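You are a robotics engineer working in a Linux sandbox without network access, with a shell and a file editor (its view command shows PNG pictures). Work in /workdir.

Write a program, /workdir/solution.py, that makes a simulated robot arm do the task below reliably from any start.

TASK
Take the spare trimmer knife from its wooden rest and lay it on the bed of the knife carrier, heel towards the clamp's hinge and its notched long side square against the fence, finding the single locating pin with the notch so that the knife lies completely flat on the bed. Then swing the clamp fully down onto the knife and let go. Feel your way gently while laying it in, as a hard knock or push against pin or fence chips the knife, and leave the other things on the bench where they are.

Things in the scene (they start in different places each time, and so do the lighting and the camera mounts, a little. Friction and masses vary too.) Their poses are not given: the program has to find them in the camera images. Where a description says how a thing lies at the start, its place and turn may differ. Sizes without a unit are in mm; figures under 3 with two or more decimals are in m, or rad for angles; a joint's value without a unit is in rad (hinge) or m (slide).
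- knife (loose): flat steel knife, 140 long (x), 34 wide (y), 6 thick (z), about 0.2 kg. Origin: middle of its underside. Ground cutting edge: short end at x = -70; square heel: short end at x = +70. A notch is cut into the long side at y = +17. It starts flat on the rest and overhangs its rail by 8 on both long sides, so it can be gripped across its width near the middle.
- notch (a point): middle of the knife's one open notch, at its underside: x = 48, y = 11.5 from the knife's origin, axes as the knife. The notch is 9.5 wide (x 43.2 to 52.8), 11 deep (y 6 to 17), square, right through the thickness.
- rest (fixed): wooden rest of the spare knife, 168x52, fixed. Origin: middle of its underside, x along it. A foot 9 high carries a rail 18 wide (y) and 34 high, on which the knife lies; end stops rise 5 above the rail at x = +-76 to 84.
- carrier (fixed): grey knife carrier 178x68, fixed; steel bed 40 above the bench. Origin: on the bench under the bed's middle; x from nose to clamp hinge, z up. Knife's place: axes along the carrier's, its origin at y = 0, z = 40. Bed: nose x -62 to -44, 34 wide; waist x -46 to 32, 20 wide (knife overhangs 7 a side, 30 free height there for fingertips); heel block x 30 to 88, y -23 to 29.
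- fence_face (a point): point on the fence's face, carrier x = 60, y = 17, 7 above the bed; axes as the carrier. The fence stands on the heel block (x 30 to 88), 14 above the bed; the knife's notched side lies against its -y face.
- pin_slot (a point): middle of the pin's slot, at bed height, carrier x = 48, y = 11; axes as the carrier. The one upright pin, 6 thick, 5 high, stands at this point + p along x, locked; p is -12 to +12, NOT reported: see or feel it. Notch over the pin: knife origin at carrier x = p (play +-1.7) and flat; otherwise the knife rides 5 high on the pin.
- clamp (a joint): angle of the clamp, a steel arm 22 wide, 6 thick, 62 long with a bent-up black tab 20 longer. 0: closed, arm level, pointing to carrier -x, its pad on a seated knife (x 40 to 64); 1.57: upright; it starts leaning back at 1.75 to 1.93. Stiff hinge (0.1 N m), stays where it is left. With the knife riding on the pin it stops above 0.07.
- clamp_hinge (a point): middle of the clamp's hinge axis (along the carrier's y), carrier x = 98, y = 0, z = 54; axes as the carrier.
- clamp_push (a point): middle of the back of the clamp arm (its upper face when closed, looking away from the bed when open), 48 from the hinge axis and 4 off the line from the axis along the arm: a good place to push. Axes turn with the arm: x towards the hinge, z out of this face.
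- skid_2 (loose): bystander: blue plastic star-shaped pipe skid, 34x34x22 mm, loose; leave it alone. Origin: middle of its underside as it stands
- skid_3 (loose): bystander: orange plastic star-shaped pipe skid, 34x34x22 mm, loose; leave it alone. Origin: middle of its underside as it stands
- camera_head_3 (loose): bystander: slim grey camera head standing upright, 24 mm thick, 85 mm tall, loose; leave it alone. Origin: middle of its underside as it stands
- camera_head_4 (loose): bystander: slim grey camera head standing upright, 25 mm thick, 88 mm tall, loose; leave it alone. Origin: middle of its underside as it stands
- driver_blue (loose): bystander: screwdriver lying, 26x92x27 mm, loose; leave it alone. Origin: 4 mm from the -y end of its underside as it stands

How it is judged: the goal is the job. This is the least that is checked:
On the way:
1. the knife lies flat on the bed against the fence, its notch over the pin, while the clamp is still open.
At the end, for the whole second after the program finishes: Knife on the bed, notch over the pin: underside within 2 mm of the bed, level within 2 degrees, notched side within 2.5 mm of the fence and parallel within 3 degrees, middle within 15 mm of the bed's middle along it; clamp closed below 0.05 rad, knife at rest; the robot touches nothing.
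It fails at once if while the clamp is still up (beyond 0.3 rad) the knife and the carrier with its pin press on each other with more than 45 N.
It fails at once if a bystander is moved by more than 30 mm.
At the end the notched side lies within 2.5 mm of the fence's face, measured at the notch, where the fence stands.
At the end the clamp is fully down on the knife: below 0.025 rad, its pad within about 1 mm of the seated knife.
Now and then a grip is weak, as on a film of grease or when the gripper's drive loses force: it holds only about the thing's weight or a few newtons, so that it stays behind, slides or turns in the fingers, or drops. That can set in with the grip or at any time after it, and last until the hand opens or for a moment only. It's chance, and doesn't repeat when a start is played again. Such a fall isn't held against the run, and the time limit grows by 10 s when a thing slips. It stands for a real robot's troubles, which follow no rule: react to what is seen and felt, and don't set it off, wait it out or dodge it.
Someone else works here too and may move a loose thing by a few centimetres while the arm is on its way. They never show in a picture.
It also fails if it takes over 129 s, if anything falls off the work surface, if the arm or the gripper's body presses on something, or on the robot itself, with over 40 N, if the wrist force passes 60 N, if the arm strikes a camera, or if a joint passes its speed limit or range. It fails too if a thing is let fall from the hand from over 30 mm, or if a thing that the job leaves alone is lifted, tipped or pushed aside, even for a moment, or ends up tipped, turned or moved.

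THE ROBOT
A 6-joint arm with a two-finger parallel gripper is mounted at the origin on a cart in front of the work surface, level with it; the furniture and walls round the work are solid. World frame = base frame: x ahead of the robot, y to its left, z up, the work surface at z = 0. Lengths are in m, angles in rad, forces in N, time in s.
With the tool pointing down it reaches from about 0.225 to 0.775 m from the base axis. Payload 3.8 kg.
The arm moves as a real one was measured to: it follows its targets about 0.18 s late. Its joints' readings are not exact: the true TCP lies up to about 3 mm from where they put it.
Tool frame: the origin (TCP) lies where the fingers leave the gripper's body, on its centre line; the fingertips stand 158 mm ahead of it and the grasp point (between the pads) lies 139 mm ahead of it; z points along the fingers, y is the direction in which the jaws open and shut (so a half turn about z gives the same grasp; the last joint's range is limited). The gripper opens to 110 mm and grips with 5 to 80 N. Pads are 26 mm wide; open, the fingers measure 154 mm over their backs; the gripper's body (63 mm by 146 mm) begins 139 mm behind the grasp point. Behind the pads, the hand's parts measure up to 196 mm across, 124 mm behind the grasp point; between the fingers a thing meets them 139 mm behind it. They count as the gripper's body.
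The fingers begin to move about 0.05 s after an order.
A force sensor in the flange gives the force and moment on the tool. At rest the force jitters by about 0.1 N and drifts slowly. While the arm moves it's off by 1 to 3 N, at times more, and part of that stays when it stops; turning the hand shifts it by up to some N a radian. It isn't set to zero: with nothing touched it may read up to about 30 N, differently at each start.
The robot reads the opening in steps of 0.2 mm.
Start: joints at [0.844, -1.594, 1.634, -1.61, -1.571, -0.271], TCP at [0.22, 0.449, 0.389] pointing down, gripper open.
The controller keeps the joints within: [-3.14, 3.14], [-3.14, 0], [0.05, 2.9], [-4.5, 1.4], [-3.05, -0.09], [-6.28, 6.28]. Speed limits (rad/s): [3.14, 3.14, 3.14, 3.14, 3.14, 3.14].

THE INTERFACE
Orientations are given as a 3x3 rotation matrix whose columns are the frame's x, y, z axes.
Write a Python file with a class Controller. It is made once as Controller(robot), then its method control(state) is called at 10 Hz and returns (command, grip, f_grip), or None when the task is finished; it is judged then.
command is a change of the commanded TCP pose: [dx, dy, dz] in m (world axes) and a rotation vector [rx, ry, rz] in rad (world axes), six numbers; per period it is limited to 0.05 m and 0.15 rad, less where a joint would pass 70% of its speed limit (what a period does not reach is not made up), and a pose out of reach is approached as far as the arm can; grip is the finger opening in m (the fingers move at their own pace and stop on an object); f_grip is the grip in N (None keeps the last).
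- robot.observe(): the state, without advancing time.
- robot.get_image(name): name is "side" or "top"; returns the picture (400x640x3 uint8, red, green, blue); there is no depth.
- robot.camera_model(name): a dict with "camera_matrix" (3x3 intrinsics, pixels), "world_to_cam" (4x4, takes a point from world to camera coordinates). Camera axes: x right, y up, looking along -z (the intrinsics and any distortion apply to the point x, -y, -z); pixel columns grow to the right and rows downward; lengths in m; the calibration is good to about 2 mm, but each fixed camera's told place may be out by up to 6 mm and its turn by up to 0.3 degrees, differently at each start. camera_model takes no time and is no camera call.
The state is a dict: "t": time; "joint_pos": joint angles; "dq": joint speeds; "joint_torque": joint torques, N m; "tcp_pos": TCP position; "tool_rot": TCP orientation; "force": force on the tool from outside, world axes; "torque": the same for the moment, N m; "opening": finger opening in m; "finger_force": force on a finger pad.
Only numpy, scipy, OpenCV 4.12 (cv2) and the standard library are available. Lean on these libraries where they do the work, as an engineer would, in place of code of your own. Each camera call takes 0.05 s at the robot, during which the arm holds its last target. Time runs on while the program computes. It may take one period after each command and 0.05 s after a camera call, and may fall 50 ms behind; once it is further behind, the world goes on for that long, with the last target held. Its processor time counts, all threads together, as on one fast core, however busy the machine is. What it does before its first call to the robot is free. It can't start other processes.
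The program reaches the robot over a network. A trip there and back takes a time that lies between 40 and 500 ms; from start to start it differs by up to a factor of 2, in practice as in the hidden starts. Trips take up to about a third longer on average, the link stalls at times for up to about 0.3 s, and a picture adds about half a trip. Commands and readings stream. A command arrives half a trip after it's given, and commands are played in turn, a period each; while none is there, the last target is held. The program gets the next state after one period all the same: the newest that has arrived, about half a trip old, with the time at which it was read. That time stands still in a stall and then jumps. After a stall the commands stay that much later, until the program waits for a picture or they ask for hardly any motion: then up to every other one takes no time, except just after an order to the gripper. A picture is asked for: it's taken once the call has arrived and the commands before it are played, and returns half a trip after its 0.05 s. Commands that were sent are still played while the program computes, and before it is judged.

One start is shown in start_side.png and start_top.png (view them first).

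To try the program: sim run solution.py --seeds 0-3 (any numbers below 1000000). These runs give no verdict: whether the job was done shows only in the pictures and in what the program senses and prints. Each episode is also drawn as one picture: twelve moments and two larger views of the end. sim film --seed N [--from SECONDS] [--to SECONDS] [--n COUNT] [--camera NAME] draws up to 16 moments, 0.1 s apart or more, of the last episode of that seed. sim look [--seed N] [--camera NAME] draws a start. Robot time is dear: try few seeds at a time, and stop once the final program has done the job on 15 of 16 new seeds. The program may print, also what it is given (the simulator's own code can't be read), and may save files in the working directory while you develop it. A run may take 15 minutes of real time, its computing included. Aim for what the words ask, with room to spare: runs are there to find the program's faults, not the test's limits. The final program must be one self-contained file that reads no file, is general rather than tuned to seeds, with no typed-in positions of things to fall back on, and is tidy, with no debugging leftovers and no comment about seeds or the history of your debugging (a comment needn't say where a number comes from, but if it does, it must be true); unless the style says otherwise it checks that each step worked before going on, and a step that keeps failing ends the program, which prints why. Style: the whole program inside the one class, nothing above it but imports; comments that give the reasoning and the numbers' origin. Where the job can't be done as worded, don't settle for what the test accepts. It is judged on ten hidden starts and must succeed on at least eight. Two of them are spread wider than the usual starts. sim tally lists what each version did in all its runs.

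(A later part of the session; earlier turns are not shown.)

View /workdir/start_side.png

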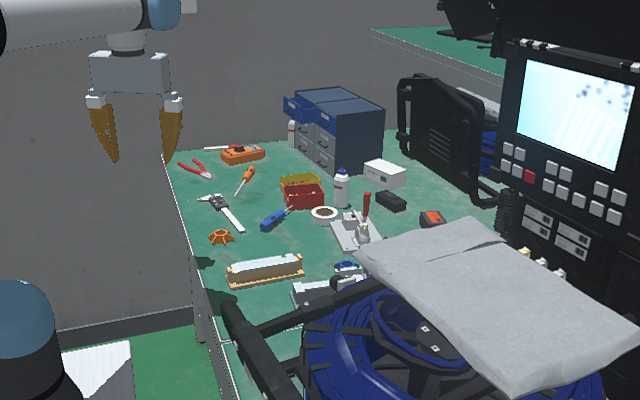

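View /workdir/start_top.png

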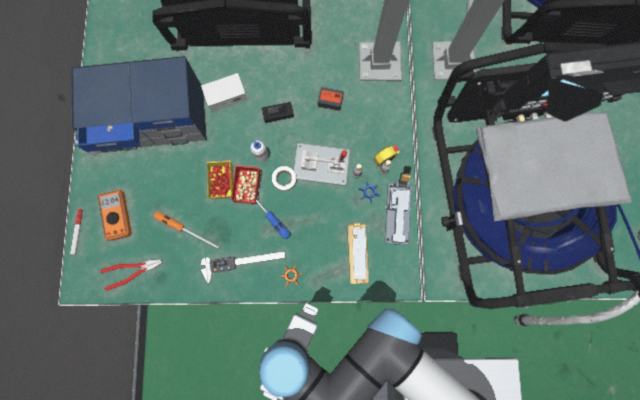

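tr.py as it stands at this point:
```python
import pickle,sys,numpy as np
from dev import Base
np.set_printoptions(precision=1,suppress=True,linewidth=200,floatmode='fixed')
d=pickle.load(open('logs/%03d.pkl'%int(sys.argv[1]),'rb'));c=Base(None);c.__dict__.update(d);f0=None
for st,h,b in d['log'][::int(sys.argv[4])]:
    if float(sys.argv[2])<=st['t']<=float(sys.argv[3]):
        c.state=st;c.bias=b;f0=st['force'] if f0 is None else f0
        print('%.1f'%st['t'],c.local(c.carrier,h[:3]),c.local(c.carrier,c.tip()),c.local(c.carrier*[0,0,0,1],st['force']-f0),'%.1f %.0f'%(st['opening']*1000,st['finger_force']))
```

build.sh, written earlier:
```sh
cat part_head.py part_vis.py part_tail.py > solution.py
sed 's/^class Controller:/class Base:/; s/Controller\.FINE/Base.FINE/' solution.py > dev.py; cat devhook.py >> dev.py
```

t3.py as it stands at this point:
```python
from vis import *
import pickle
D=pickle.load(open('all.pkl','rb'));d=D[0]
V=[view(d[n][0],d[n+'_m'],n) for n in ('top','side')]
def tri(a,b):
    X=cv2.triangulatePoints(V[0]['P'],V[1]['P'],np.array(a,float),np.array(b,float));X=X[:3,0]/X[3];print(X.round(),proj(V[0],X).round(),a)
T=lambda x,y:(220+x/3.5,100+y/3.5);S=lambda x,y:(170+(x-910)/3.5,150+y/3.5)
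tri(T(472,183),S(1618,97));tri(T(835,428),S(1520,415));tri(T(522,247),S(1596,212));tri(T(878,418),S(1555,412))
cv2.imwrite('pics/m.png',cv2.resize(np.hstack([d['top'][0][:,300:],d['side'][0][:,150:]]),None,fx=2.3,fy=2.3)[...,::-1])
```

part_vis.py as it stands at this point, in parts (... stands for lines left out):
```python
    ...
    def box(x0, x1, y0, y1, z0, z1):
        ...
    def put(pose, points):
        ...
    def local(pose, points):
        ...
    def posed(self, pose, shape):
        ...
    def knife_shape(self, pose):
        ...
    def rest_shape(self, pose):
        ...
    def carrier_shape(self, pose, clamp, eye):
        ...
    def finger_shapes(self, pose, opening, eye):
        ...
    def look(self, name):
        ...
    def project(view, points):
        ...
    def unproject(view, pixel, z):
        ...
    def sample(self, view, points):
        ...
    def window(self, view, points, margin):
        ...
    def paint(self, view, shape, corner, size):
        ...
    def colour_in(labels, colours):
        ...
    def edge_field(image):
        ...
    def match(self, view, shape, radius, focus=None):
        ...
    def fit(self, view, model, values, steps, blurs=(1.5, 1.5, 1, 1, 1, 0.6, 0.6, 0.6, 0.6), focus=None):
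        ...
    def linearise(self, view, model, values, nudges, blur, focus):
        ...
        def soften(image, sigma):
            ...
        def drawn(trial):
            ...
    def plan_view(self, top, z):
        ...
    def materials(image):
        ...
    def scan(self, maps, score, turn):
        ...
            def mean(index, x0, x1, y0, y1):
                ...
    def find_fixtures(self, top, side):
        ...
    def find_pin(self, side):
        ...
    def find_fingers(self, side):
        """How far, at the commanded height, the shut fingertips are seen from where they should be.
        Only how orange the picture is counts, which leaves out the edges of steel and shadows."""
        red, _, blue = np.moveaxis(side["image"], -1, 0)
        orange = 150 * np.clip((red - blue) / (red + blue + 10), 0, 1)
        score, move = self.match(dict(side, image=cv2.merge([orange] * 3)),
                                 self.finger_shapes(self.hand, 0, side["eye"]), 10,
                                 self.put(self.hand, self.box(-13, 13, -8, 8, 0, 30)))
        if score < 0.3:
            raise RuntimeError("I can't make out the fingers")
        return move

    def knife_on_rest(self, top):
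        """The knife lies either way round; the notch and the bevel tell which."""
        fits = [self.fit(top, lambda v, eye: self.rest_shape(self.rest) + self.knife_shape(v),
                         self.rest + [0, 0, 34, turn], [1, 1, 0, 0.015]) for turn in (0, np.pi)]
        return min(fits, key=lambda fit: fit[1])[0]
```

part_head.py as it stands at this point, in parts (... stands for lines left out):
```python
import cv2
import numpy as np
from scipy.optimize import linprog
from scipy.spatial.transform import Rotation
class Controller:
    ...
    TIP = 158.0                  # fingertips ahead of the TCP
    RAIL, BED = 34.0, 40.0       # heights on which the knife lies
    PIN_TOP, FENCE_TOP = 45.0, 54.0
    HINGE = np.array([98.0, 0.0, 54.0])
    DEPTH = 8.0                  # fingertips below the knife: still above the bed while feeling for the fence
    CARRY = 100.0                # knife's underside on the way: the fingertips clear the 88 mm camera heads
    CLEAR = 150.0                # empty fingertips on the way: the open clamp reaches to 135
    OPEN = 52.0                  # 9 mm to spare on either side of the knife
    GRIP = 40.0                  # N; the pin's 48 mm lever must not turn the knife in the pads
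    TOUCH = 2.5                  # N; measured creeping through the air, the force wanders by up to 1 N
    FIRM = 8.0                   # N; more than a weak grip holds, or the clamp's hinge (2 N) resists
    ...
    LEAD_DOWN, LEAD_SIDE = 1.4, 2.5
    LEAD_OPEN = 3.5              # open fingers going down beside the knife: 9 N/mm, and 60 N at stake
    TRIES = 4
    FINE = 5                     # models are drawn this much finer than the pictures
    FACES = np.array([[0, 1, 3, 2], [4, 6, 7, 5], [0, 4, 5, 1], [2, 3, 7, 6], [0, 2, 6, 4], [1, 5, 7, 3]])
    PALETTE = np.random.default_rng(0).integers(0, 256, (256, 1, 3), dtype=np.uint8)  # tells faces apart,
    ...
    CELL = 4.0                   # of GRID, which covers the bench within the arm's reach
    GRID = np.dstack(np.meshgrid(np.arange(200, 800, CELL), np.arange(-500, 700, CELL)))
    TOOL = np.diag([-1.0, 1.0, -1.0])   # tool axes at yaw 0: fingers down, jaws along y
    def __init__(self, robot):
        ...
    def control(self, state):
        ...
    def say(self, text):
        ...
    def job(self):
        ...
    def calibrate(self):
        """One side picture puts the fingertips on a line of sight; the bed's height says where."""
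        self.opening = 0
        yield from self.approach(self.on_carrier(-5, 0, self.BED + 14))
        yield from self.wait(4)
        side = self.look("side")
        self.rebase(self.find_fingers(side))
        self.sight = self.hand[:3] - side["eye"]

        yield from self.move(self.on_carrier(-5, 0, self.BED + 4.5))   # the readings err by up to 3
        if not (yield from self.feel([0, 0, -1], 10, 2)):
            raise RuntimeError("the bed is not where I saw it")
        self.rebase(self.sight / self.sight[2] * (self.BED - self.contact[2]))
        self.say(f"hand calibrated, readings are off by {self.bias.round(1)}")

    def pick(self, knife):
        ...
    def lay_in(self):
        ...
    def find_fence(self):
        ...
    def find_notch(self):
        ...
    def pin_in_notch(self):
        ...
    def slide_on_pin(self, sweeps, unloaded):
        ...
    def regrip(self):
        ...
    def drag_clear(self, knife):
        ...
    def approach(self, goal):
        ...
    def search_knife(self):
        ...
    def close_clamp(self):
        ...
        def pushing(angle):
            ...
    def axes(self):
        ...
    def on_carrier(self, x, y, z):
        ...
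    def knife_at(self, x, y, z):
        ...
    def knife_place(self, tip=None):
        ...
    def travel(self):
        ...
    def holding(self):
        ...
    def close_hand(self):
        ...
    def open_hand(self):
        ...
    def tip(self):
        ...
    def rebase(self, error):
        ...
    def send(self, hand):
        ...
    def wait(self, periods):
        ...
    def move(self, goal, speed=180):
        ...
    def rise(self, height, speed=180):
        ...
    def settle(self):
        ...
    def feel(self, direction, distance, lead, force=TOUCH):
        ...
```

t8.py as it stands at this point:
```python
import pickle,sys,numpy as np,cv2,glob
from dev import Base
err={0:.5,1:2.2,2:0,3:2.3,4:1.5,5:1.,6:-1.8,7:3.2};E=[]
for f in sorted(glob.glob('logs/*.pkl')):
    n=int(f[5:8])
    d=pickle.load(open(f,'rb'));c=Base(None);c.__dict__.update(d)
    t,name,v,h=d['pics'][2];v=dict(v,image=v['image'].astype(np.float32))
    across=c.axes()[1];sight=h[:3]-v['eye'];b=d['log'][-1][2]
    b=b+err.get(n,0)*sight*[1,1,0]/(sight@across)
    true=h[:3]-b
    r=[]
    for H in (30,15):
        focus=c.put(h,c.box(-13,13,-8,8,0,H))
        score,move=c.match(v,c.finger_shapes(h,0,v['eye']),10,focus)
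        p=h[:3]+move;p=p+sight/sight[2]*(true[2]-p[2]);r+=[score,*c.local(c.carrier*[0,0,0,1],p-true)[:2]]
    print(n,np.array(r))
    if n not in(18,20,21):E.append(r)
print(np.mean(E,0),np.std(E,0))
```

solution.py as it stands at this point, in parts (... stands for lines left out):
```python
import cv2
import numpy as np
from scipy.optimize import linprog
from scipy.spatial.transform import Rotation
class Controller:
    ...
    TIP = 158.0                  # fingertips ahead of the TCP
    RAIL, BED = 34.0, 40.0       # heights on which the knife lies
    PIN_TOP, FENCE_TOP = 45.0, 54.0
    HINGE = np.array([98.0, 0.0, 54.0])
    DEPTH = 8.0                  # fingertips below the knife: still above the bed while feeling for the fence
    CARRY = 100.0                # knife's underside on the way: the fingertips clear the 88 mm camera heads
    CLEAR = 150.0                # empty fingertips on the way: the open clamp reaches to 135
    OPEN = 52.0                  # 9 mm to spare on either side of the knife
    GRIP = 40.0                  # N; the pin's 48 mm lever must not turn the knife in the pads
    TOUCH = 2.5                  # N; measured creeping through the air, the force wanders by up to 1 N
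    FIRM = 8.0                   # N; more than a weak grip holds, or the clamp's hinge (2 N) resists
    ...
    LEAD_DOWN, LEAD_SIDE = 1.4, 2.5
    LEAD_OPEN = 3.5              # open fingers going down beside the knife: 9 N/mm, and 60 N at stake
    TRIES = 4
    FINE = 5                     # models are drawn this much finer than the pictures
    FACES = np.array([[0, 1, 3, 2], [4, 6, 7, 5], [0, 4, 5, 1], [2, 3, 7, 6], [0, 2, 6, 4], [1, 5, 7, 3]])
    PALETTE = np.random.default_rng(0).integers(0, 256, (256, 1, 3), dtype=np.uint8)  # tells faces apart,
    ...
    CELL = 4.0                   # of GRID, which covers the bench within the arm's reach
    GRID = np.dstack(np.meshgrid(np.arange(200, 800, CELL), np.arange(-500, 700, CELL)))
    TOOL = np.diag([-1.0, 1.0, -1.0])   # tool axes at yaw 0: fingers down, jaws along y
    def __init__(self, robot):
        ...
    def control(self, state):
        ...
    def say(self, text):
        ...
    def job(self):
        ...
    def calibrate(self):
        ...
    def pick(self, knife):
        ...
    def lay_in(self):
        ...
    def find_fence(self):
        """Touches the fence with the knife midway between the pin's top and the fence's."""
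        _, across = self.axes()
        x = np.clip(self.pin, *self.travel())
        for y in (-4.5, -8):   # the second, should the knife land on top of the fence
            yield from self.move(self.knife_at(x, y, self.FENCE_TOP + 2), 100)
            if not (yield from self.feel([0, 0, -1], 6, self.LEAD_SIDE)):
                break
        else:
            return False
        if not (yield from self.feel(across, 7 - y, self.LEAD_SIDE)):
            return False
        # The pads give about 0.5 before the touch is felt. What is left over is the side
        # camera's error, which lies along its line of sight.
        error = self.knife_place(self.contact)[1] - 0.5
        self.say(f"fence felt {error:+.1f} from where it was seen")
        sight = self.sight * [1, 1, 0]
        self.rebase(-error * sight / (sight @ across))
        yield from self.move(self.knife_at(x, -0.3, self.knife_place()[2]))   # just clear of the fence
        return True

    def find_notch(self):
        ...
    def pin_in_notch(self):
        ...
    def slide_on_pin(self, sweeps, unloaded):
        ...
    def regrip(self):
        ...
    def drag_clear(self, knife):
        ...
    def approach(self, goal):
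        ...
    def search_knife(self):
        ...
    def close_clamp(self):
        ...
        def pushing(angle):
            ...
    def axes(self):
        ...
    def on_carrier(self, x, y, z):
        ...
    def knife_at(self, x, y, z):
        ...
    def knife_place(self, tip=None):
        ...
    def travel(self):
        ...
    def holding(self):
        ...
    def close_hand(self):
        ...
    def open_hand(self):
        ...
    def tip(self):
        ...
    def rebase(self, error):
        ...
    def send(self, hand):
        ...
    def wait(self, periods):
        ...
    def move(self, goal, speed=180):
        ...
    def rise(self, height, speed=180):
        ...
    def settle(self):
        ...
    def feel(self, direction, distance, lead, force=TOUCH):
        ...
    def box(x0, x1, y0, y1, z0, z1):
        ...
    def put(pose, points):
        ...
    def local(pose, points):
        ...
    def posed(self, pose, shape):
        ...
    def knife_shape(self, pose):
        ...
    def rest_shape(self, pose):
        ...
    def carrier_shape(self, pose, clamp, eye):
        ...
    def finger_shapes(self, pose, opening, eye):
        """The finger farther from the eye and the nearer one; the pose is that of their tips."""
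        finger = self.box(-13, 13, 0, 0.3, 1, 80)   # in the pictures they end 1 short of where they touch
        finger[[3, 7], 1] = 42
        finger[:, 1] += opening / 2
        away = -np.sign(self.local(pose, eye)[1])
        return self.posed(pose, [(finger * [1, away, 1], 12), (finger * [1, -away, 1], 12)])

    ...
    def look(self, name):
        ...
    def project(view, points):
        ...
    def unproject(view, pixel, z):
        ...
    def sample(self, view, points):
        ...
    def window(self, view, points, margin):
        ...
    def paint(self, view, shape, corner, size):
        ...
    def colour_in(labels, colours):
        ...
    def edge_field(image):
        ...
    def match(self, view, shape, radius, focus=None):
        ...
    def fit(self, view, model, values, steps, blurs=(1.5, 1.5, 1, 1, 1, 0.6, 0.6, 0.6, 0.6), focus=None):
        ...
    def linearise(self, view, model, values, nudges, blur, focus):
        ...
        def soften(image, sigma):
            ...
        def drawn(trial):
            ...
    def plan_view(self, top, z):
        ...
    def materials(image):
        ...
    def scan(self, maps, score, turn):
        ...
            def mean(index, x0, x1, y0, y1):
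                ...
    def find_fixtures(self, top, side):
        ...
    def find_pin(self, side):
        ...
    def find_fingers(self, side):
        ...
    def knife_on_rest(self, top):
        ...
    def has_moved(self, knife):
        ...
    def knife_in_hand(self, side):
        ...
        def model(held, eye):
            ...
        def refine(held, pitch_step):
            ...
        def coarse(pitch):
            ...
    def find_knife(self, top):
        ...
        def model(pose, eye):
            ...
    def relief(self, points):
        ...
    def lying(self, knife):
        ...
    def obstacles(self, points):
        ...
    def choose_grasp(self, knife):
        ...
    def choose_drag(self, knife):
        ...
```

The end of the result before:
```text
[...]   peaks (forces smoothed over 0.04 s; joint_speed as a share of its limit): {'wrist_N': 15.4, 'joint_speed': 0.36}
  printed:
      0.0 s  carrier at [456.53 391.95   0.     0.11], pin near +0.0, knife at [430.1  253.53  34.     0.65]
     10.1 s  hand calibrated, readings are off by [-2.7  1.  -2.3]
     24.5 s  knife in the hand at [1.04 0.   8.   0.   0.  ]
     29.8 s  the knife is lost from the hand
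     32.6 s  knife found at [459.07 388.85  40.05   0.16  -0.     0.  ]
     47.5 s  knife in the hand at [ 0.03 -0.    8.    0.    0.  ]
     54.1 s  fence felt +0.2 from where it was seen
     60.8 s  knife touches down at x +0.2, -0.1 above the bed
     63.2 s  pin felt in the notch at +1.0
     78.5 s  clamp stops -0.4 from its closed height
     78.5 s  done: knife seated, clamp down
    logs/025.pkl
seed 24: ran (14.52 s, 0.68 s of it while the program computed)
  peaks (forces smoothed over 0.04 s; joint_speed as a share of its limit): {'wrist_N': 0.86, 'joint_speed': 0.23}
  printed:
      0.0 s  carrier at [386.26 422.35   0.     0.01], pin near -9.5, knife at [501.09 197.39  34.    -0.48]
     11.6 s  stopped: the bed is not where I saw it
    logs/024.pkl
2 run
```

```bash
cd /workdir; python3 tr.py 23 27.5 33.5 2; python3 tr.py 24 4 12 6; python3 - <<'E'
import pickle,numpy as np,cv2
from dev import Base
d=pickle.load(open('logs/024.pkl','rb'));c=Base(None);c.__dict__.update(d);print(c.bias,c.camera_shift)
T=[]
for i in (1,2,3,0):
    t,n,v,h=d['pics'][i]
    if i==1: v=dict(v,eye=v['eye']-c.camera_shift['side'])
    m=c.project(v,c.put(c.carrier,[15,0,50])).astype(int)-[60,50]
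    im=cv2.resize(v['image'][m[1]:m[1]+100,m[0]:m[0]+120],None,fx=7,fy=7,interpolation=cv2.INTER_NEAREST)
    P=[c.put(c.carrier,c.box(-62,88,-17,17,40,40))]+([c.finger_shapes(h+np.r_[-d['log'][-1][2],0,0],0,v['eye'])[1][0]] if i==2 else [])
    for p in c.project(v,np.vstack(P)): cv2.circle(im,tuple(((p-m+.5)*7).astype(int)),3,(255,0,0),-1)
    T.append(im)
cv2.imwrite('pics/m.png',np.vstack([np.hstack(T[:2]),np.hstack(T[2:])])[...,::-1])
E
```

View /workdir/pics/m.png

```text
27.7 [-5.06 -4.09 83.72] [-4.66 -4.07 91.77] [0.00 0.00 0.00] 31.0 40
27.9 [-6.33 -4.31 65.10] [-4.66 -4.07 91.76] [0.23 0.07 0.07] 31.0 40
28.2 [-7.35 -4.48 50.18] [-4.66 -4.07 91.76] [ 0.14 -0.14 -0.01] 31.0 40
28.4 [-7.50 -4.50 48.00] [-4.64 -4.05 91.43] [0.10 0.05 0.02] 31.0 40
28.6 [-7.50 -4.50 48.00] [-4.98 -4.08 85.11] [0.25 0.10 0.19] 31.0 40
28.8 [-7.50 -4.50 48.00] [-6.12 -4.29 68.64] [ 0.47 -0.61 -0.15] 31.0 40
29.0 [-7.50 -4.50 48.00] [-7.43 -4.55 52.13] [-0.08  0.28 -0.06] 31.0 40
29.2 [-7.50 -4.50 48.00] [-7.67 -4.59 48.35] [ 0.13 -0.19  0.53] 31.0 40
29.4 [-7.50 -4.50 47.37] [-7.68 -4.57 47.86] [-0.01 -0.41  0.65] 31.0 40
29.5 [-7.50 -4.50 46.12] [-7.67 -4.58 47.82] [ 0.13 -0.34  0.48] 31.0 40
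29.8 [-7.50 -4.50 45.27] [-7.67 -4.57 47.77] [ 0.05 -0.30  0.50] 31.0 40
30.0 [-7.50 -4.50 45.27] [-7.67 -4.58 47.77] [ 0.02 -0.38  0.37] 31.0 40
30.2 [-7.50 -4.50 45.15] [-7.66 -4.57 47.65] [ 0.16 -0.02  0.46] 31.0 40
30.4 [-7.50 -4.50 44.13] [-7.65 -4.57 46.32] [0.53 0.44 2.61] 34.5 0
30.6 [-7.50 -4.50 43.06] [-7.51 -4.51 45.56] [0.23 0.23 2.83] 36.0 0
30.7 [-7.50 -6.25 46.70] [-7.50 -4.51 45.41] [0.27 0.39 3.04] 34.4 0
30.9 [-7.50 -8.00 48.00] [-7.13 -4.38 45.76] [-0.04  0.13  7.65] 11.0 2
31.2 [-7.50 -8.00 48.00] [-7.09 -4.19 45.49] [-0.88  0.55 10.88] 10.1 5
31.4 [-7.50 -8.00 48.00] [-6.93 -4.12 44.91] [-2.89 -0.10 18.07] 10.1 8
31.6 [-7.50 -8.00 48.00] [-6.98 -4.29 45.31] [-0.49  1.10 10.29] 10.1 5
31.8 [-7.50 -8.00 48.00] [-7.48 -7.09 47.26] [ 0.21 -0.29  2.22] 10.0 0
32.0 [-7.50 -8.00 48.00] [-7.47 -7.83 47.89] [-0.09  0.09  2.34] 10.0 0
32.2 [-7.50 -8.00 46.75] [-7.49 -7.97 47.98] [-0.01  0.53  2.29] 10.0 0
32.4 [-7.50 -8.00 45.50] [-7.50 -8.00 48.00] [-0.10  0.10  2.03] 10.0 0
32.6 [-7.50 -8.00 45.50] [-7.50 -8.01 48.00] [-0.20  0.12  2.13] 10.0 0
32.8 [-7.50 -8.00 45.44] [-7.48 -8.00 47.94] [-0.32  0.09  2.31] 10.0 0
33.0 [-7.50 -8.00 44.75] [-7.49 -8.00 47.25] [ 0.44 -0.13  2.27] 10.0 0
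33.2 [-7.50 -8.00 43.63] [-7.50 -8.01 46.13] [ 0.38 -0.04  3.16] 10.0 0
33.4 [-7.50 -8.00 45.73] [-7.40 -7.96 45.73] [-0.41 -0.12  4.95] 10.0 1
4.3 [-5.00  0.00 68.06] [-12.47   1.30 153.78] [0.00 0.00 0.00] 0.5 0
4.9 [-5.00  0.00 54.00] [-4.65  0.24 97.03] [ 0.58 -0.81 -0.04] 0.5 0
6.2 [-5.00  0.00 44.50] [-1.55 50.91 53.99] [ 0.06 -0.23 -0.20] 0.5 0
6.8 [-5.00  0.00 44.50] [-4.62  4.19 45.33] [ 0.07 -0.89 -1.14] 0.5 0
7.4 [-5.00  0.00 43.50] [-5.00  0.01 44.51] [ 0.46 -0.23 -0.07] 0.5 0
8.0 [-5.00  0.00 42.29] [-4.99  0.01 44.29] [ 0.78 -0.21 -0.19] 0.5 0
8.6 [-5.00  0.00 40.53] [-5.00  0.01 42.53] [ 0.41 -0.02  0.03] 0.5 0
9.2 [-5.00  0.00 38.73] [-5.01 -0.01 40.73] [ 0.70 -0.23 -0.00] 0.5 0
9.8 [-5.00  0.00 37.11] [-5.00  0.00 39.11] [ 0.02 -0.20  0.10] 0.5 0
10.4 [-5.00  0.00 36.10] [-4.98  0.01 38.10] [ 0.10 -0.12  0.17] 0.5 0
10.9 [-5.00  0.00 34.50] [-4.99 -0.00 36.40] [ 0.68 -0.05 -0.04] 0.5 0
11.6 [-5.00  0.00 34.50] [-5.00 -0.00 34.75] [ 0.15 -0.40  0.07] 0.5 0
[ -3.08 -51.01   0.  ] {'top': array([0., 0., 0.]), 'side': array([  0.52, -21.22,   0.  ])}
```

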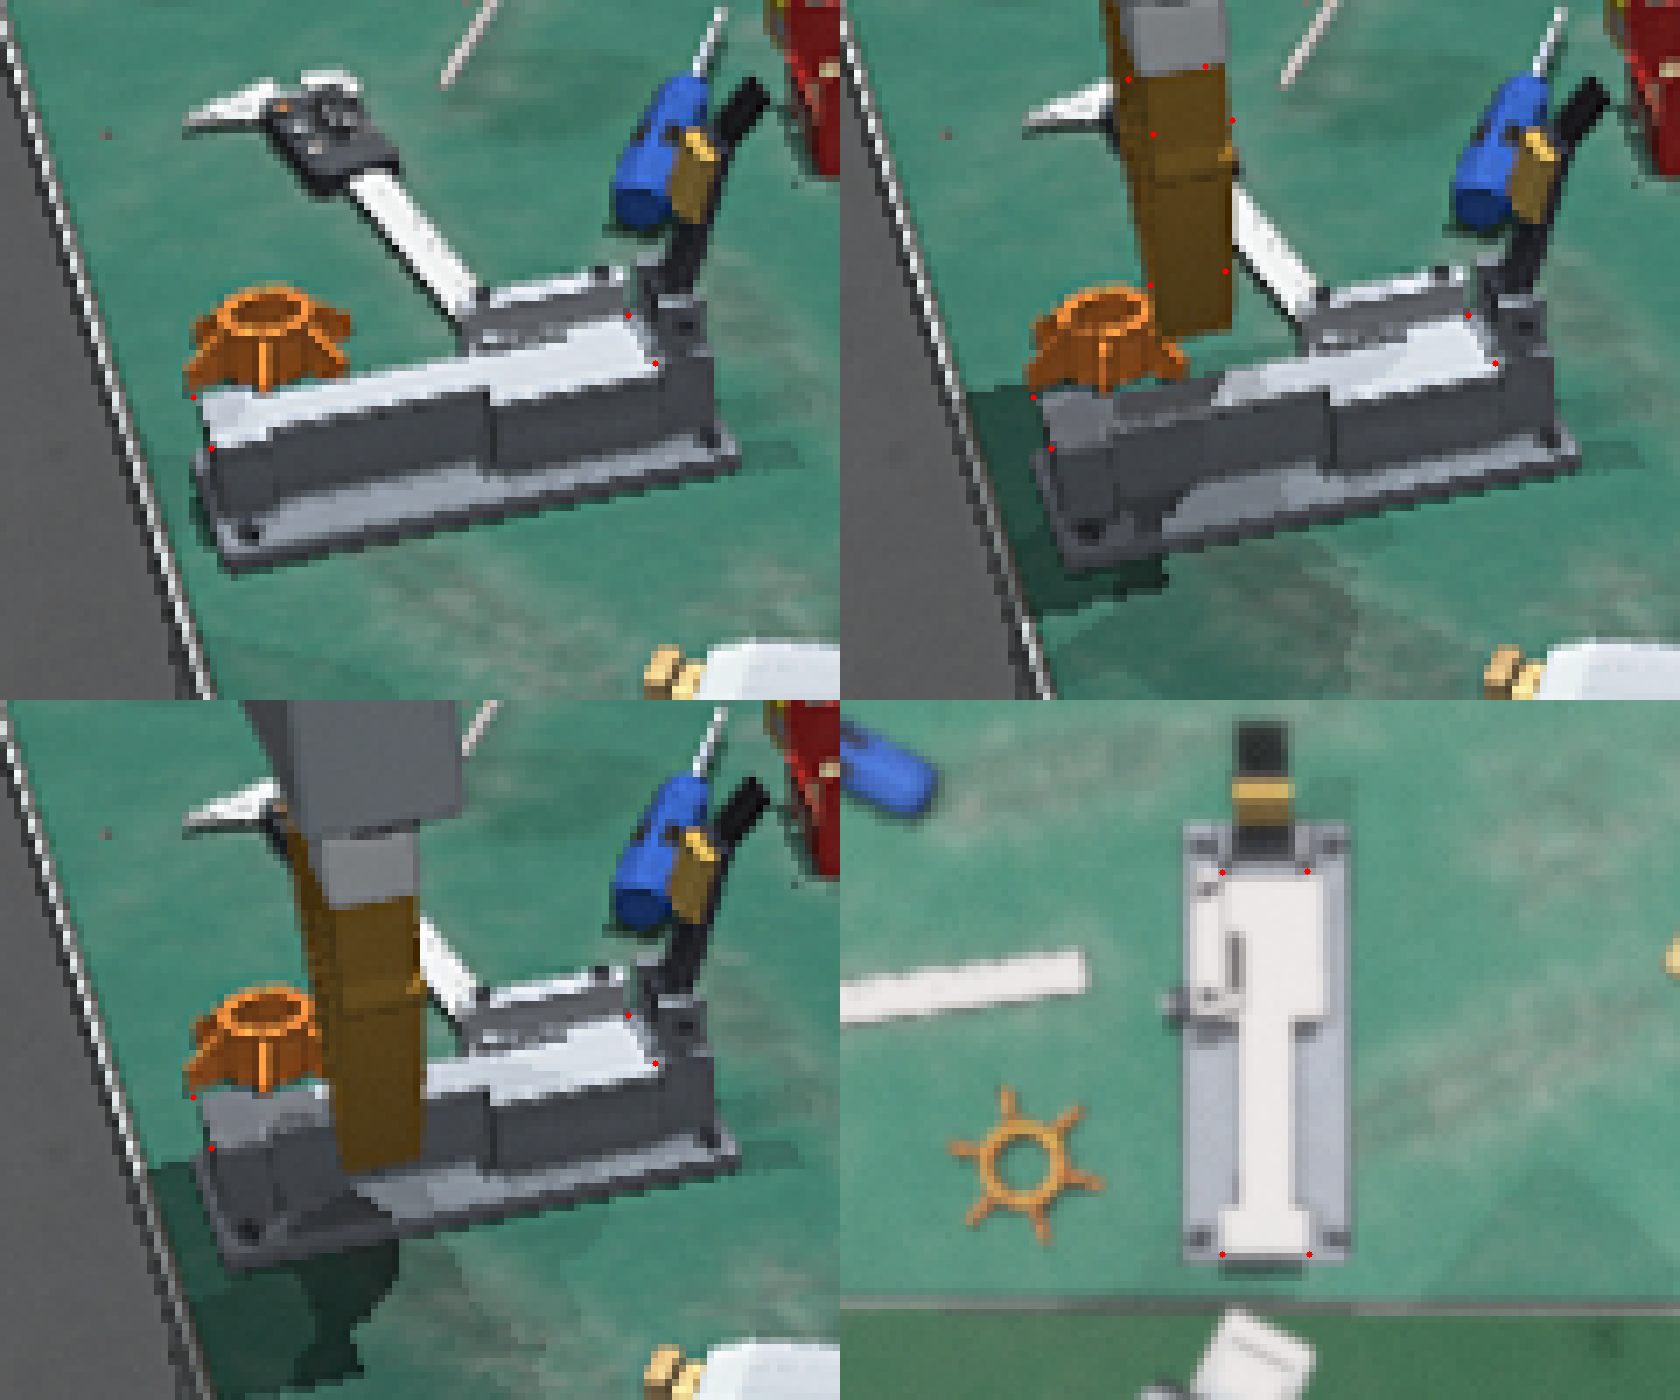

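```bash
cd /workdir; python3 - <<'E'
def rep(a,b):
    global s
    assert s.count(a)==1,a
    s=s.replace(a,b)
s=open('part_vis.py').read()
a=s.index("        Only how orange");b=s.index("    def knife_on_rest")
s=s[:a]+'''        Only likeness to the fingers' own tint counts, read off higher up where they are sure to
        be. That leaves out the edges of shadows, wood and orange plastic."""
        tint = side["image"] / (side["image"].sum(2, keepdims=True) + 1)
        spots = [[[x, 0, z] for x in (-6, 0, 6)] for z in range(40, 80, 5)]
        own = np.median(self.sample(dict(side, image=tint), self.put(self.hand, spots)), (0, 1))
        like = 150 * np.clip(1.2 - np.linalg.norm(tint - own, axis=2) / 0.06, 0, 1)
        score, move = self.match(dict(side, image=cv2.merge([like] * 3)),
                                 self.finger_shapes(self.hand, 0, side["eye"]), 10,
                                 self.put(self.hand, self.box(-13, 13, -8, 8, 0, 30)))
        self.DBG = score
        return move if score > 0.3 else None

'''+s[b:]
open('part_vis.py','w').write(s)
s=open('part_head.py').read()
a=s.index("        yield from self.approach(self.on_carrier(-5, 0, self.BED + 14))");b=s.index("    def pick(")
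s=s[:a]+'''        for x in (-5, -25, 10):   # along the waist; each has another background
            yield from self.approach(self.on_carrier(x, 0, self.BED + 14))
            yield from self.wait(4)
            side = self.look("side")
            error = self.find_fingers(side)
            if error is None:
                continue
            self.rebase(error)
            self.sight = self.hand[:3] - side["eye"]
            yield from self.move(self.on_carrier(x, 0, self.BED + 4.5))   # the readings err by up to 3
            if (yield from self.feel([0, 0, -1], 10, 2)):
                self.rebase(self.sight / self.sight[2] * (self.BED - self.contact[2]))
                self.say(f"hand calibrated, readings are off by {self.bias}")
                return
            self.rebase(-error)
        raise RuntimeError("the hand can't be calibrated: fingers not seen or bed not felt")

'''+s[b:]
open('part_head.py','w').write(s)
E
sh build.sh; cat > t8.py <<'E'
import pickle,sys,numpy as np,cv2,glob
from dev import Base
err={0:.5,1:2.2,2:0,3:2.3,4:1.5,5:1.,6:-1.8,7:3.2};E=[];T=[]
for f in sorted(glob.glob('logs/*.pkl')):
    n=int(f[5:8])
    d=pickle.load(open(f,'rb'));c=Base(None);c.__dict__.update(d)
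    t,name,v,h=d['pics'][2];v=dict(v,image=v['image'].astype(np.float32));c.hand=h
    across=c.axes()[1];sight=h[:3]-v['eye'];b=d['log'][-1][2]
    b=b+err.get(n,0)*sight*[1,1,0]/(sight@across)
    true=h[:3]-b
    m=c.match;seen=[];c.match=lambda v,*a:(seen.append(v['image']),m(v,*a))[1]
    move=c.find_fingers(v)
    p=h[:3]+move;p=p+sight/sight[2]*(true[2]-p[2]);r=[c.DBG,*c.local(c.carrier*[0,0,0,1],p-true)[:2]]
    print(n,np.array(r),move)
    o=(c.project(v,h[:3]+move).round()-[20,32]).astype(int)
    im=cv2.resize(seen[0][o[1]:o[1]+48,o[0]:o[0]+40].astype(np.uint8),None,fx=5,fy=5,interpolation=cv2.INTER_NEAREST)
    for p in c.project(v,c.finger_shapes(h+np.r_[move,0,0],0,v['eye'])[1][0]): cv2.circle(im,tuple(((p-o+.5)*5).astype(int)),2,(255,0,0),-1)
    cv2.putText(im,f[5:8],(3,20),0,.7,(255,255,0),2);T.append(im)
    if n not in(18,20,21,24):E.append(r)
print(np.mean(E,0),np.std(E,0))
T+=[T[0]*0]*(-len(T)%9)
cv2.imwrite('pics/m.png',np.vstack([np.hstack(T[i:i+9]) for i in range(0,len(T),9)])[...,::-1])
E
python3 t8.py
```

View /workdir/pics/m.png

```text
0 [0.83 1.6  2.98] [-0.22 15.24  0.  ]
1 [ 0.85 -0.51  1.4 ] [5.64 6.49 0.  ]
2 [0.86 0.46 1.26] [8.21 7.22 0.  ]
3 [0.76 1.94 4.45] [4.59 4.33 0.  ]
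4 [ 0.9  -0.22  1.05] [-3.95  8.02 -0.  ]
5 [ 0.72  0.29 -0.07] [1.23 4.8  0.  ]
6 [0.88 0.57 0.61] [4.65 2.02 0.  ]
7 [ 0.78 -0.24  3.92] [ 5.09 10.39  0.  ]
8 [0.8  0.44 1.54] [1.5  3.95 0.  ]
9 [0.79 0.95 1.76] [9.61 8.84 0.  ]
10 [0.79 0.62 0.87] [3.14 8.29 0.  ]
11 [0.91 0.15 2.02] [-4.68  5.39  0.  ]
12 [0.8  0.87 1.61] [9.61 8.84 0.  ]
13 [0.75 0.34 1.94] [7.23 8.87 0.  ]
14 [ 0.69  0.69 -0.25] [3.07 7.89 0.  ]
15 [0.81 1.31 1.27] [ 3.46 12.1   0.  ]
16 [ 0.72 -0.82  2.02] [-1.4   2.34  0.  ]
17 [ 0.87 -0.79  2.58] [ 2.58 10.12 -0.  ]
18 [0.77 0.26 1.63] [ 3.94 15.14  0.  ]
19 [0.82 1.26 2.21] [-1.54  9.98  0.  ]
20 [ 0.73 -0.11  1.4 ] [ 9.32 12.04  0.  ]
21 [ 0.89  1.69 11.05] [ 0.67 -1.27  0.  ]
22 [ 0.73 -0.89 -0.17] [ 4.68 11.97  0.  ]
23 [0.8  1.94 5.58] [2.76 8.5  0.  ]
24 [  0.72  -5.22 -34.58] [-1.88 16.39  0.  ]
25 [0.84 1.49 2.72] [4.71 5.61 0.  ]
[0.8  0.52 1.88] [0.06 0.84 1.41]
```

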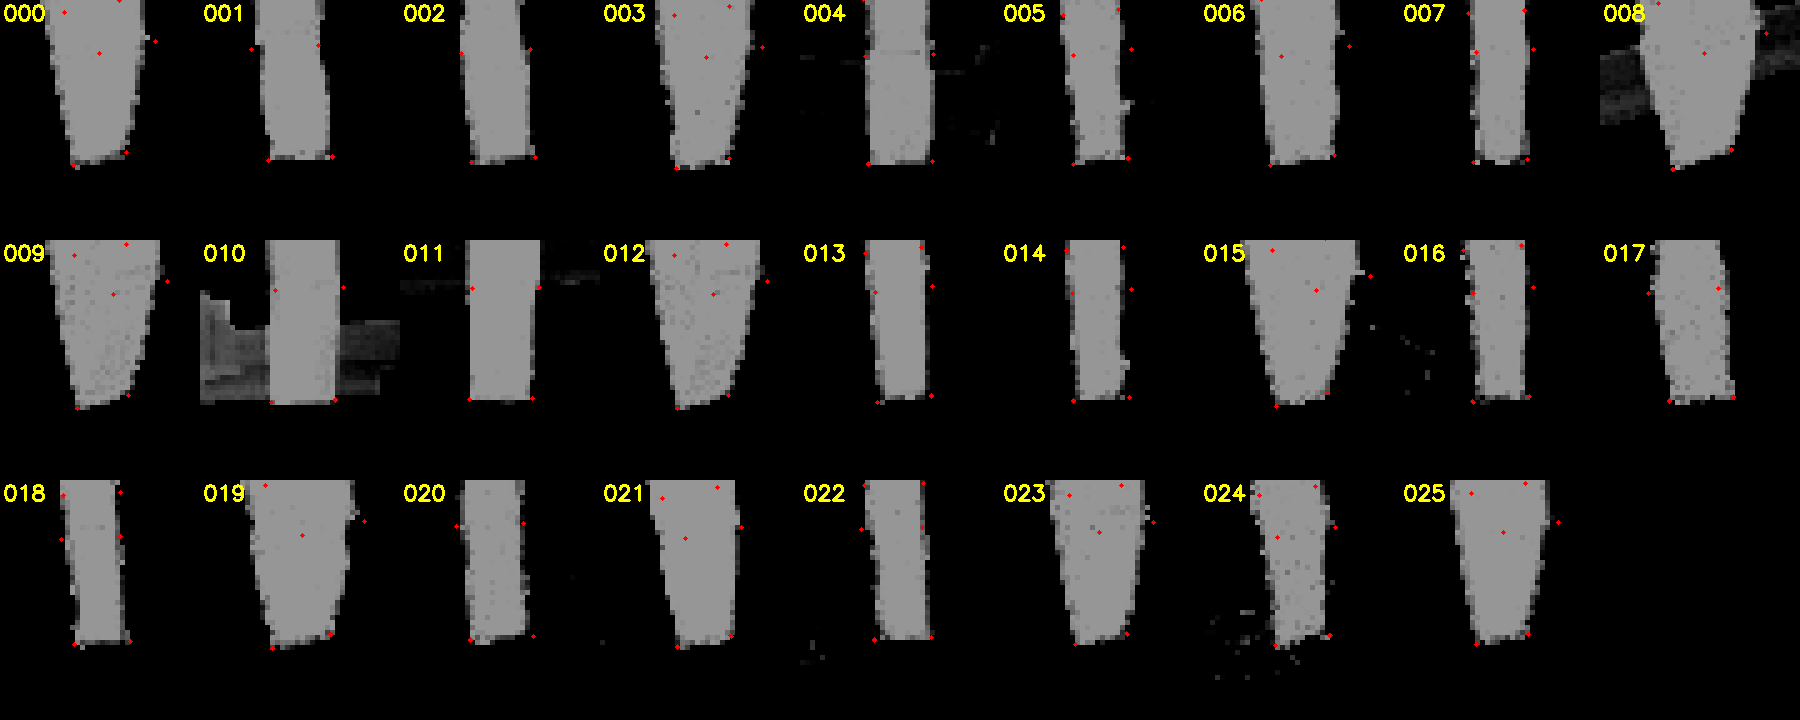

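```bash
cd /workdir; sed -i '/self.DBG/d; s/0, 0.3, 1, 80)   # in the pictures they end 1 short/0, 0.3, 2, 80)   # in the pictures they end 2 short/' part_vis.py; sed -i 's/self.feel(across, 7 - y/self.feel(across, 8 - y/' part_head.py; sh build.sh; sed -n 1,420p solution.py; grep -n "DBG\|dbg" solution.py; awk 'length>115' solution.py; sim run solution.py --seeds 24
```

```text
import cv2
import numpy as np
from scipy.optimize import linprog
from scipy.spatial.transform import Rotation


class Controller:
    """Lays the spare knife on the carrier, notch over the pin, and closes the clamp.

    Lengths are in mm. Everything is placed in the scene frame, which is the world as the top
    camera tells it. That is out by up to a centimetre, so the side camera is aligned with it on
    the carrier, and the hand by one side picture of the fingers and one touch on the bed. Fence,
    bed and pin are then found by feel. Steps are generators that yield one command a period.
    """

    # From the task's description.
    TIP = 158.0                  # fingertips ahead of the TCP
    RAIL, BED = 34.0, 40.0       # heights on which the knife lies
    PIN_TOP, FENCE_TOP = 45.0, 54.0
    HINGE = np.array([98.0, 0.0, 54.0])

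    DEPTH = 8.0                  # fingertips below the knife: still above the bed while feeling for the fence
    CARRY = 100.0                # knife's underside on the way: the fingertips clear the 88 mm camera heads
    CLEAR = 150.0                # empty fingertips on the way: the open clamp reaches to 135
    OPEN = 52.0                  # 9 mm to spare on either side of the knife
    GRIP = 40.0                  # N; the pin's 48 mm lever must not turn the knife in the pads
    TOUCH = 2.5                  # N; measured creeping through the air, the force wanders by up to 1 N
    FIRM = 8.0                   # N; more than a weak grip holds, or the clamp's hinge (2 N) resists
    # A command shows in the readings up to a second later, so a feeling move may only lead the
    # last reading by so many mm. At the measured 13 N/mm downwards and 5 N/mm sideways, that
    # holds a touch to about half of the 45 N that chip the knife, whatever the link does.
    LEAD_DOWN, LEAD_SIDE = 1.4, 2.5
    LEAD_OPEN = 3.5              # open fingers going down beside the knife: 9 N/mm, and 60 N at stake
    TRIES = 4

    FINE = 5                     # models are drawn this much finer than the pictures
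    FACES = np.array([[0, 1, 3, 2], [4, 6, 7, 5], [0, 4, 5, 1], [2, 3, 7, 6], [0, 2, 6, 4], [1, 5, 7, 3]])
    PALETTE = np.random.default_rng(0).integers(0, 256, (256, 1, 3), dtype=np.uint8)  # tells faces apart,
    PALETTE[73:79] = PALETTE[73]   # but for the fingers' (material 12), which show only in outline
    CELL = 4.0                   # of GRID, which covers the bench within the arm's reach
    GRID = np.dstack(np.meshgrid(np.arange(200, 800, CELL), np.arange(-500, 700, CELL)))
    TOOL = np.diag([-1.0, 1.0, -1.0])   # tool axes at yaw 0: fingers down, jaws along y

    def __init__(self, robot):
        cv2.setNumThreads(1)
        np.set_printoptions(precision=2, suppress=True)
        self.robot = robot
        self.camera_shift = {"top": np.zeros(3), "side": np.zeros(3)}
        self.bias = np.zeros(3)          # where the robot reads its fingertips, less where they are
        self.clutter = np.zeros(self.GRID.shape[:2])   # mapped only if the knife has to be looked for
        self.opening, self.grip = 110.0, self.GRIP
        self.doubted = False
        self.steps = self.job()

    def control(self, state):
        self.state = state
        try:
            return next(self.steps)
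        except StopIteration:
            return None
        except RuntimeError as reason:
            self.say(f"stopped: {reason}")
            return None

    def say(self, text):
        print(f"{self.state['t']:5.1f} s  {text}")

    # ------------------------------------------------------------------ the job

    def job(self):
        # self.hand is the commanded pose of the point between the fingertips: x, y, z, yaw, pitch.
        rotation = self.state["tool_rot"] @ self.TOOL
        self.hand = np.r_[self.tip(), np.arctan2(rotation[1, 0], rotation[0, 0]), 0]
        self.sent = self.state["tcp_pos"], self.state["tool_rot"]
        self.park = self.hand.copy()

        self.first_top, side = self.look("top"), self.look("side")
        self.find_fixtures(self.first_top, side)
        self.pin = self.find_pin(side)
        knife = self.knife_on_rest(self.first_top)
        self.say(f"carrier at {self.carrier.round(2)}, pin near {self.pin:+.1f}, knife at {knife.round(2)}")
        yield from self.calibrate()

        for _ in range(self.TRIES):
            if knife is None:
                knife = yield from self.search_knife()
            lifted = yield from self.pick(knife)
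            if lifted and (yield from self.lay_in()):
                break
            knife = None
        else:
            raise RuntimeError("the knife could not be laid in")
        yield from self.close_clamp()
        self.say("done: knife seated, clamp down")

    def calibrate(self):
        """One side picture puts the fingertips on a line of sight; the bed's height says where."""
        self.opening = 0
        for x in (-5, -25, 10):   # along the waist; each has another background
            yield from self.approach(self.on_carrier(x, 0, self.BED + 14))
            yield from self.wait(4)
            side = self.look("side")
            error = self.find_fingers(side)
            if error is None:
                continue
            self.rebase(error)
            self.sight = self.hand[:3] - side["eye"]
            yield from self.move(self.on_carrier(x, 0, self.BED + 4.5))   # the readings err by up to 3
            if (yield from self.feel([0, 0, -1], 10, 2)):
                self.rebase(self.sight / self.sight[2] * (self.BED - self.contact[2]))
                self.say(f"hand calibrated, readings are off by {self.bias}")
                return
            self.rebase(-error)
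        raise RuntimeError("the hand can't be calibrated: fingers not seen or bed not felt")

    def pick(self, knife):
        """Grips the knife across its width and lifts it. False if it is not in the hand then."""
        self.last_yaw = knife[3]
        grasp = self.choose_grasp(knife)
        if grasp is None:
            yield from self.drag_clear(knife)
            return False
        above = grasp + [0, 0, self.DEPTH + 16, 0, 0]
        yield from self.rise(self.BED + 10)
        self.opening = self.OPEN
        yield from self.approach(above + [0, 0, 25, 0, 0])
        yield from self.wait(2)
        # Only once: if the top camera then says otherwise, the side view is what deceives.
        if not self.doubted and self.has_moved(knife):
            self.doubted = True
            self.say("the knife is no longer where I saw it")
            return False
        yield from self.move(above - [0, 0, 6, 0, 0])
        if (yield from self.feel([0, 0, -1], self.hand[2] - grasp[2], self.LEAD_OPEN)):
            # On the bench that is the bench itself; higher up, the fingers are on something.
            yield from self.move(self.hand + [0, 0, 0.6, 0, 0])
            if self.contact[2] > grasp[2] + self.DEPTH - 2:
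                self.say("the fingers met something above the knife")
                return False
        grasp = self.hand
        self.expected = np.r_[self.local(grasp, knife[:3]), 0, 0] * [1, 0, 1, 0, 0]
        yield from self.close_hand()
        if self.holding():
            yield from self.rise(self.CARRY - self.DEPTH, 120)
            yield from self.settle()
        if not self.holding():
            self.say("the knife is not in the hand")
            return False
        if self.state["finger_force"] < 0.85 * self.GRIP:
            self.say("the grip is weak: putting the knife back")
            yield from self.move(grasp + [0, 0, 6, 0, 0], 80)
            yield from self.feel([0, 0, -1], 6, self.LEAD_SIDE)
            return False
        return True

    def lay_in(self):
        """Carries the knife over, seats it and lets go. False if it is lost on the way."""
        # Pull back level with the bed first, or the heel would sweep through the open clamp.
        x, y, _ = self.local(self.carrier, self.hand[:3])
        height = self.CARRY - self.DEPTH
        if x > self.pin + 10:
            yield from self.move(self.on_carrier(self.pin, y, height))
        for attempt in range(self.TRIES):
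            if attempt:
                yield from self.regrip()
            yield from self.move(self.on_carrier(self.pin, -4, height))
            yield from self.wait(4)
            self.last_yaw = self.carrier[3]
            side = self.look("side")
            yield from self.settle()
            seated = False
            if self.holding():
                self.held = self.knife_in_hand(side)
                self.say(f"knife in the hand at {self.held}")
                seated = (yield from self.find_fence()) and (yield from self.find_notch())
            if not self.holding():
                self.say("the knife is lost from the hand")
                return False
            if not seated:
                self.say("not seated: setting the knife down")
                yield from self.feel([0, 0, -1], max(self.knife_place()[2] - self.BED, 0), self.LEAD_DOWN)
            yield from self.open_hand()
            if seated:
                return True
        raise RuntimeError("the knife will not seat")

    def find_fence(self):
        """Touches the fence with the knife midway between the pin's top and the fence's."""
        _, across = self.axes()
        x = np.clip(self.pin, *self.travel())
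        for y in (-4.5, -8):   # the second, should the knife land on top of the fence
            yield from self.move(self.knife_at(x, y, self.FENCE_TOP + 2), 100)
            if not (yield from self.feel([0, 0, -1], 6, self.LEAD_SIDE)):
                break
        else:
            return False
        if not (yield from self.feel(across, 8 - y, self.LEAD_SIDE)):
            return False
        # The pads give about 0.5 before the touch is felt. What is left over is the side
        # camera's error, which lies along its line of sight.
        error = self.knife_place(self.contact)[1] - 0.5
        self.say(f"fence felt {error:+.1f} from where it was seen")
        sight = self.sight * [1, 1, 0]
        self.rebase(-error * sight / (sight @ across))
        yield from self.move(self.knife_at(x, -0.3, self.knife_place()[2]))   # just clear of the fence
        return True

    def find_notch(self):
        """Lowers the knife along the fence, and slides it on the pin until the notch drops over."""
        if abs(np.clip(self.pin, *self.travel()) - self.pin) > 1.5:   # gripped too far off its middle
            return False
        # Should the guess be wrong: a little towards the near end of the slot, then all of it.
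        near = 1 if self.pin > 0 else -1
        sweeps = list(np.clip([self.pin + 5 * near, -14 * near, 14 * near], *self.travel()))
        riding = np.inf
        for _ in range(2 * self.TRIES):
            # Pressed firmly, the knife pitches in the pads until it lies on what is under it.
            depth = self.knife_place()[2] - self.BED + 4
            if not (yield from self.feel([0, 0, -1], depth, self.LEAD_DOWN, self.FIRM)):
                return False
            unloaded, landed = self.zero, self.hand
            x, _, z = self.knife_place(self.contact)
            self.say(f"knife touches down at x {x:+.1f}, {z - self.BED:+.1f} above the bed")
            # On the pin and the nose its middle is 2 to 3 higher than on the bed.
            if z < riding - 1:
                if (yield from self.pin_in_notch()):
                    return True
                yield from self.move(landed)
            riding = z
            if not (yield from self.slide_on_pin(sweeps, unloaded)):
                return False
        return False

    def pin_in_notch(self):
        """Drawn towards the nose, a seated knife catches within its 3.5 of play, and nothing but
        the pin stands in that way. A weak grip, in which the knife may have turned from the fence,
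        slides before the force gets firm."""
        along, _ = self.axes()
        x, y, z = self.knife_place()
        yield from self.move(self.knife_at(x, y, z + 1))
        if not (yield from self.feel(-along, 6.5, self.LEAD_SIDE, self.FIRM)):
            yield from self.move(self.knife_at(x, y, z + 1))
            return False
        self.pin = self.knife_place(self.contact)[0] + 0.7 + 1.7   # the hand's give, and half the play
        self.say(f"pin felt in the notch at {self.pin:+.1f}")
        yield from self.move(self.knife_at(self.pin, 0.6, z + 0.2))   # some 2 N against the fence
        yield from self.wait(2)
        return True

    def slide_on_pin(self, sweeps, unloaded):
        """Slides the knife towards each x of sweeps in turn, pressed on with 6 N, until the notch
        takes the load off or catches. False if it never does."""
        along, _ = self.axes()
        yield from self.move(self.hand - [0, 0, 0.2, 0, 0])
        yield from self.settle()
        for _ in range(400):
            x = self.knife_place(self.tip())[0]
            if abs(sweeps[0] - x) < 0.6:
                sweeps.pop(0)
                if not sweeps:
                    break
            way = np.sign(sweeps[0] - x)
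            force = self.state["force"] - unloaded
            if force[2] < self.TOUCH or -way * force @ along > self.FIRM:
                _, y, z = self.knife_place()
                yield from self.move(self.knife_at(x + 0.7 * way, y, z + 0.8))
                return True
            goal = np.clip(sweeps[0], x - self.LEAD_SIDE, x + self.LEAD_SIDE)
            step = np.clip(goal - self.knife_place()[0], -0.6, 0.6)
            # The knife climbs 5 in the 110 from nose to pin. The force is corrected by a tenth
            # a period, which is stable with a second's delay.
            climb = step * 5 / 110 + 0.1 * (force[2] - 6) / 13
            yield self.send(self.hand + np.r_[step * along + [0, 0, climb], 0, 0])
        return False

    def regrip(self):
        """Takes the knife anew where it was set down; opening has ended any weak grip."""
        x, y, _ = self.knife_place()
        x, y = np.clip(x, -14, 14), min(y, 0)
        yield from self.move(self.on_carrier(x, y, max(self.hand[2], self.BED - self.DEPTH)))
        yield from self.feel([0, 0, -1], self.hand[2] - self.BED + self.DEPTH, self.LEAD_OPEN)
        self.expected = np.array([0, 0, self.BED + 1 - self.hand[2], 0, 0])   # it lies 0 to 3 above the bed
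        yield from self.close_hand()
        yield from self.move(self.on_carrier(x, y - 1.5, self.FENCE_TOP))

    def drag_clear(self, knife):
        """Draws a knife that lies too close to something into the open, under the fingertips."""
        way = self.choose_drag(knife)
        self.say(f"no room for the fingers: drawing the knife by {way[:2]}")
        top = np.r_[self.put(knife, [0, 0, 6]), knife[3], 0]
        self.opening = 0
        yield from self.approach(top + [0, 0, 6, 0, 0])
        if (yield from self.feel([0, 0, -1], 15, 2, self.FIRM)):
            yield from self.move(self.hand + np.r_[way, 0, 0], 20)

    def approach(self, goal):
        yield from self.rise(self.CLEAR)
        yield from self.move(np.r_[goal[:2], self.CLEAR, goal[3:]], 250)
        yield from self.move(goal)

    def search_knife(self):
        """Back to the first pose, so that pictures differ from the first only by what has moved."""
        if self.holding():
            yield from self.open_hand()
        yield from self.rise(self.CLEAR)
        yield from self.move(self.park, 300)
        yield from self.wait(3)
        knife = self.find_knife(self.look("top"))
        self.say(f"knife found at {knife.round(2)}")
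        return knife

    def close_clamp(self):
        """Pushes the clamp over with the shut fingertips, their front corner on the arm's back."""
        def pushing(angle):
            # 57 from the hinge, on the arm's back: short of the tab, which starts at 62.
            corner = self.put(np.r_[self.HINGE, 0, angle], [-57, 0, 4])
            return self.on_carrier(*corner + [13, 0, 0])

        # Behind the tab's end (80 out, 14 back from the arm's line), and over the camera heads.
        behind = self.put(np.r_[self.HINGE, 0, self.clamp], [-80, 0, 14])[0] + 13 + 7
        upright = pushing(np.pi / 2)
        yield from self.rise(self.CLEAR)
        self.opening = 0
        yield from self.move(self.on_carrier(behind, 0, self.CLEAR))
        yield from self.move(self.on_carrier(behind, 0, upright[2]), 100)
        yield from self.move(upright, 50)
        # The arc ends above the 0.07 rad or more at which a knife on the pin would stop the clamp.
        for angle in np.linspace(np.pi / 2, 0.13, 22):
            yield self.send(pushing(angle))
        yield from self.move(np.r_[pushing(0)[:2], self.hand[2:]])
        down = yield from self.feel([0, 0, -1], 12, self.LEAD_DOWN, self.FIRM)
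        gap = self.tip()[2] - pushing(0)[2]
        yield from self.rise(self.CLEAR - 30)
        yield from self.settle()
        self.say(f"clamp stops {gap:+.1f} from its closed height")
        # The fingers give about 1 under that force; 0.07 rad would be 4 higher here.
        if not down or not -3 < gap < 1:
            raise RuntimeError("the clamp is not down on a seated knife")

    # ------------------------------------------------------------------ hand and knife on the carrier

    def axes(self):
        return np.transpose(Rotation.from_euler("z", self.carrier[3]).as_matrix())[:2]

    def on_carrier(self, x, y, z):
        return np.r_[self.put(self.carrier, [x, y, z]), self.carrier[3], 0]

    def knife_at(self, x, y, z):
        """The hand pose that holds the knife level with its origin there on the carrier."""
        pose = self.on_carrier(x, y, z) - [0, 0, 0, 0, self.held[4]]
        return np.r_[self.put(pose, -self.held[:3]), pose[3:]]

    def knife_place(self, tip=None):
        """The held knife's origin on the carrier, for the commanded or the given fingertips."""
        hand = self.hand if tip is None else np.r_[tip, self.hand[3:]]
        return self.local(self.carrier, self.put(hand, self.held[:3]))

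    def travel(self):
        """The knife's range along the bed in which the 26 wide pads stay beside the waist."""
        offset = -self.local(self.carrier, self.knife_at(0, 0, 0)[:3])[0]
        return max(-44 + 15 + offset, -15), min(30 - 15 + offset, 15)

    def holding(self):
        """The pads give 3 to 7 on the 34 wide knife; empty, the fingers close to 10."""
        return 18 < self.state["opening"] * 1000 < 37

    def close_hand(self):
        self.opening = 10
        for _ in range(20):
            yield self.send(self.hand)
            if self.state["opening"] < 0.036 and (self.state["finger_force"] > self.grip / 2 or not self.holding()):
                break
        yield from self.wait(1)

    def open_hand(self):
        self.opening = self.OPEN
        for _ in range(20):
            yield self.send(self.hand)
            if self.state["opening"] * 1000 > self.OPEN - 4:
                return
        raise RuntimeError("the hand does not open")

    # ------------------------------------------------------------------ motion

    def tip(self):
        """Where the last reading puts the fingertips."""
        return self.state["tcp_pos"] * 1000 + self.TIP * self.state["tool_rot"][:, 2] - self.bias

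    def rebase(self, error):
        """The fingertips turn out to be this far from where they were thought to be."""
        self.bias = self.bias - error
        self.hand = self.hand + np.r_[error, 0, 0]

    def send(self, hand):
        self.hand = np.array(hand, float)
        position = (self.put(self.hand, [0, 0, self.TIP]) + self.bias) / 1000
        rotation = Rotation.from_euler("ZY", self.hand[3:]).as_matrix() @ self.TOOL
        command = np.r_[position - self.sent[0], Rotation.from_matrix(rotation @ self.sent[1].T).as_rotvec()]
        self.sent = position, rotation
        return command, self.opening / 1000, self.grip

    def wait(self, periods):
        for _ in range(periods):
            yield self.send(self.hand)

    def move(self, goal, speed=180):
        """A straight move, easing in and out. Its peaks stay well inside the controller's limits,
        as what those cut off would be lost."""
        start, way = self.hand, goal - self.hand
        seconds = max(np.linalg.norm(way[:3]) / speed, np.abs(way[3:]).max() / 0.7)
        periods = int(10 * seconds + min(3, 1 + np.linalg.norm(way[:3]) / 3))
        for share in np.arange(1, periods + 1) / periods:
            yield self.send(start + way * (1 - np.cos(np.pi * share)) / 2)

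    def rise(self, height, speed=180):
        yield from self.move(np.r_[self.hand[:2], max(height, self.hand[2]), self.hand[3:]], speed)

    def settle(self):
        """Waits until the readings show the arm at its target; returns the mean force there."""
        forces, time = [], None
            if self.state["opening"] < 0.036 and (self.state["finger_force"] > self.grip / 2 or not self.holding()):
            return self.rest_shape(self.rest) + self.carrier_shape(self.carrier, self.clamp, eye) + self.knife_shape(pose)
seed 24: ran (61.06 s, 0.78 s of it while the program computed)
  peaks (forces smoothed over 0.04 s; joint_speed as a share of its limit): {'wrist_N': 15.52, 'joint_speed': 0.23}
  printed:
      0.0 s  carrier at [386.26 422.35   0.     0.01], pin near -9.5, knife at [501.09 197.39  34.    -0.48]
     10.4 s  hand calibrated, readings are off by [ 2.54 -9.75 -2.19]
     27.2 s  knife in the hand at [0.97 0.   8.   0.   0.  ]
     34.1 s  fence felt +0.8 from where it was seen
     40.6 s  knife touches down at x -9.3, -0.1 above the bed
     43.4 s  pin felt in the notch at -9.6
     59.2 s  clamp stops -0.6 from its closed height
     59.2 s  done: knife seated, clamp down
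seed 24 drawn, picture: /workdir/pics/film_30_24.png
1 run
```

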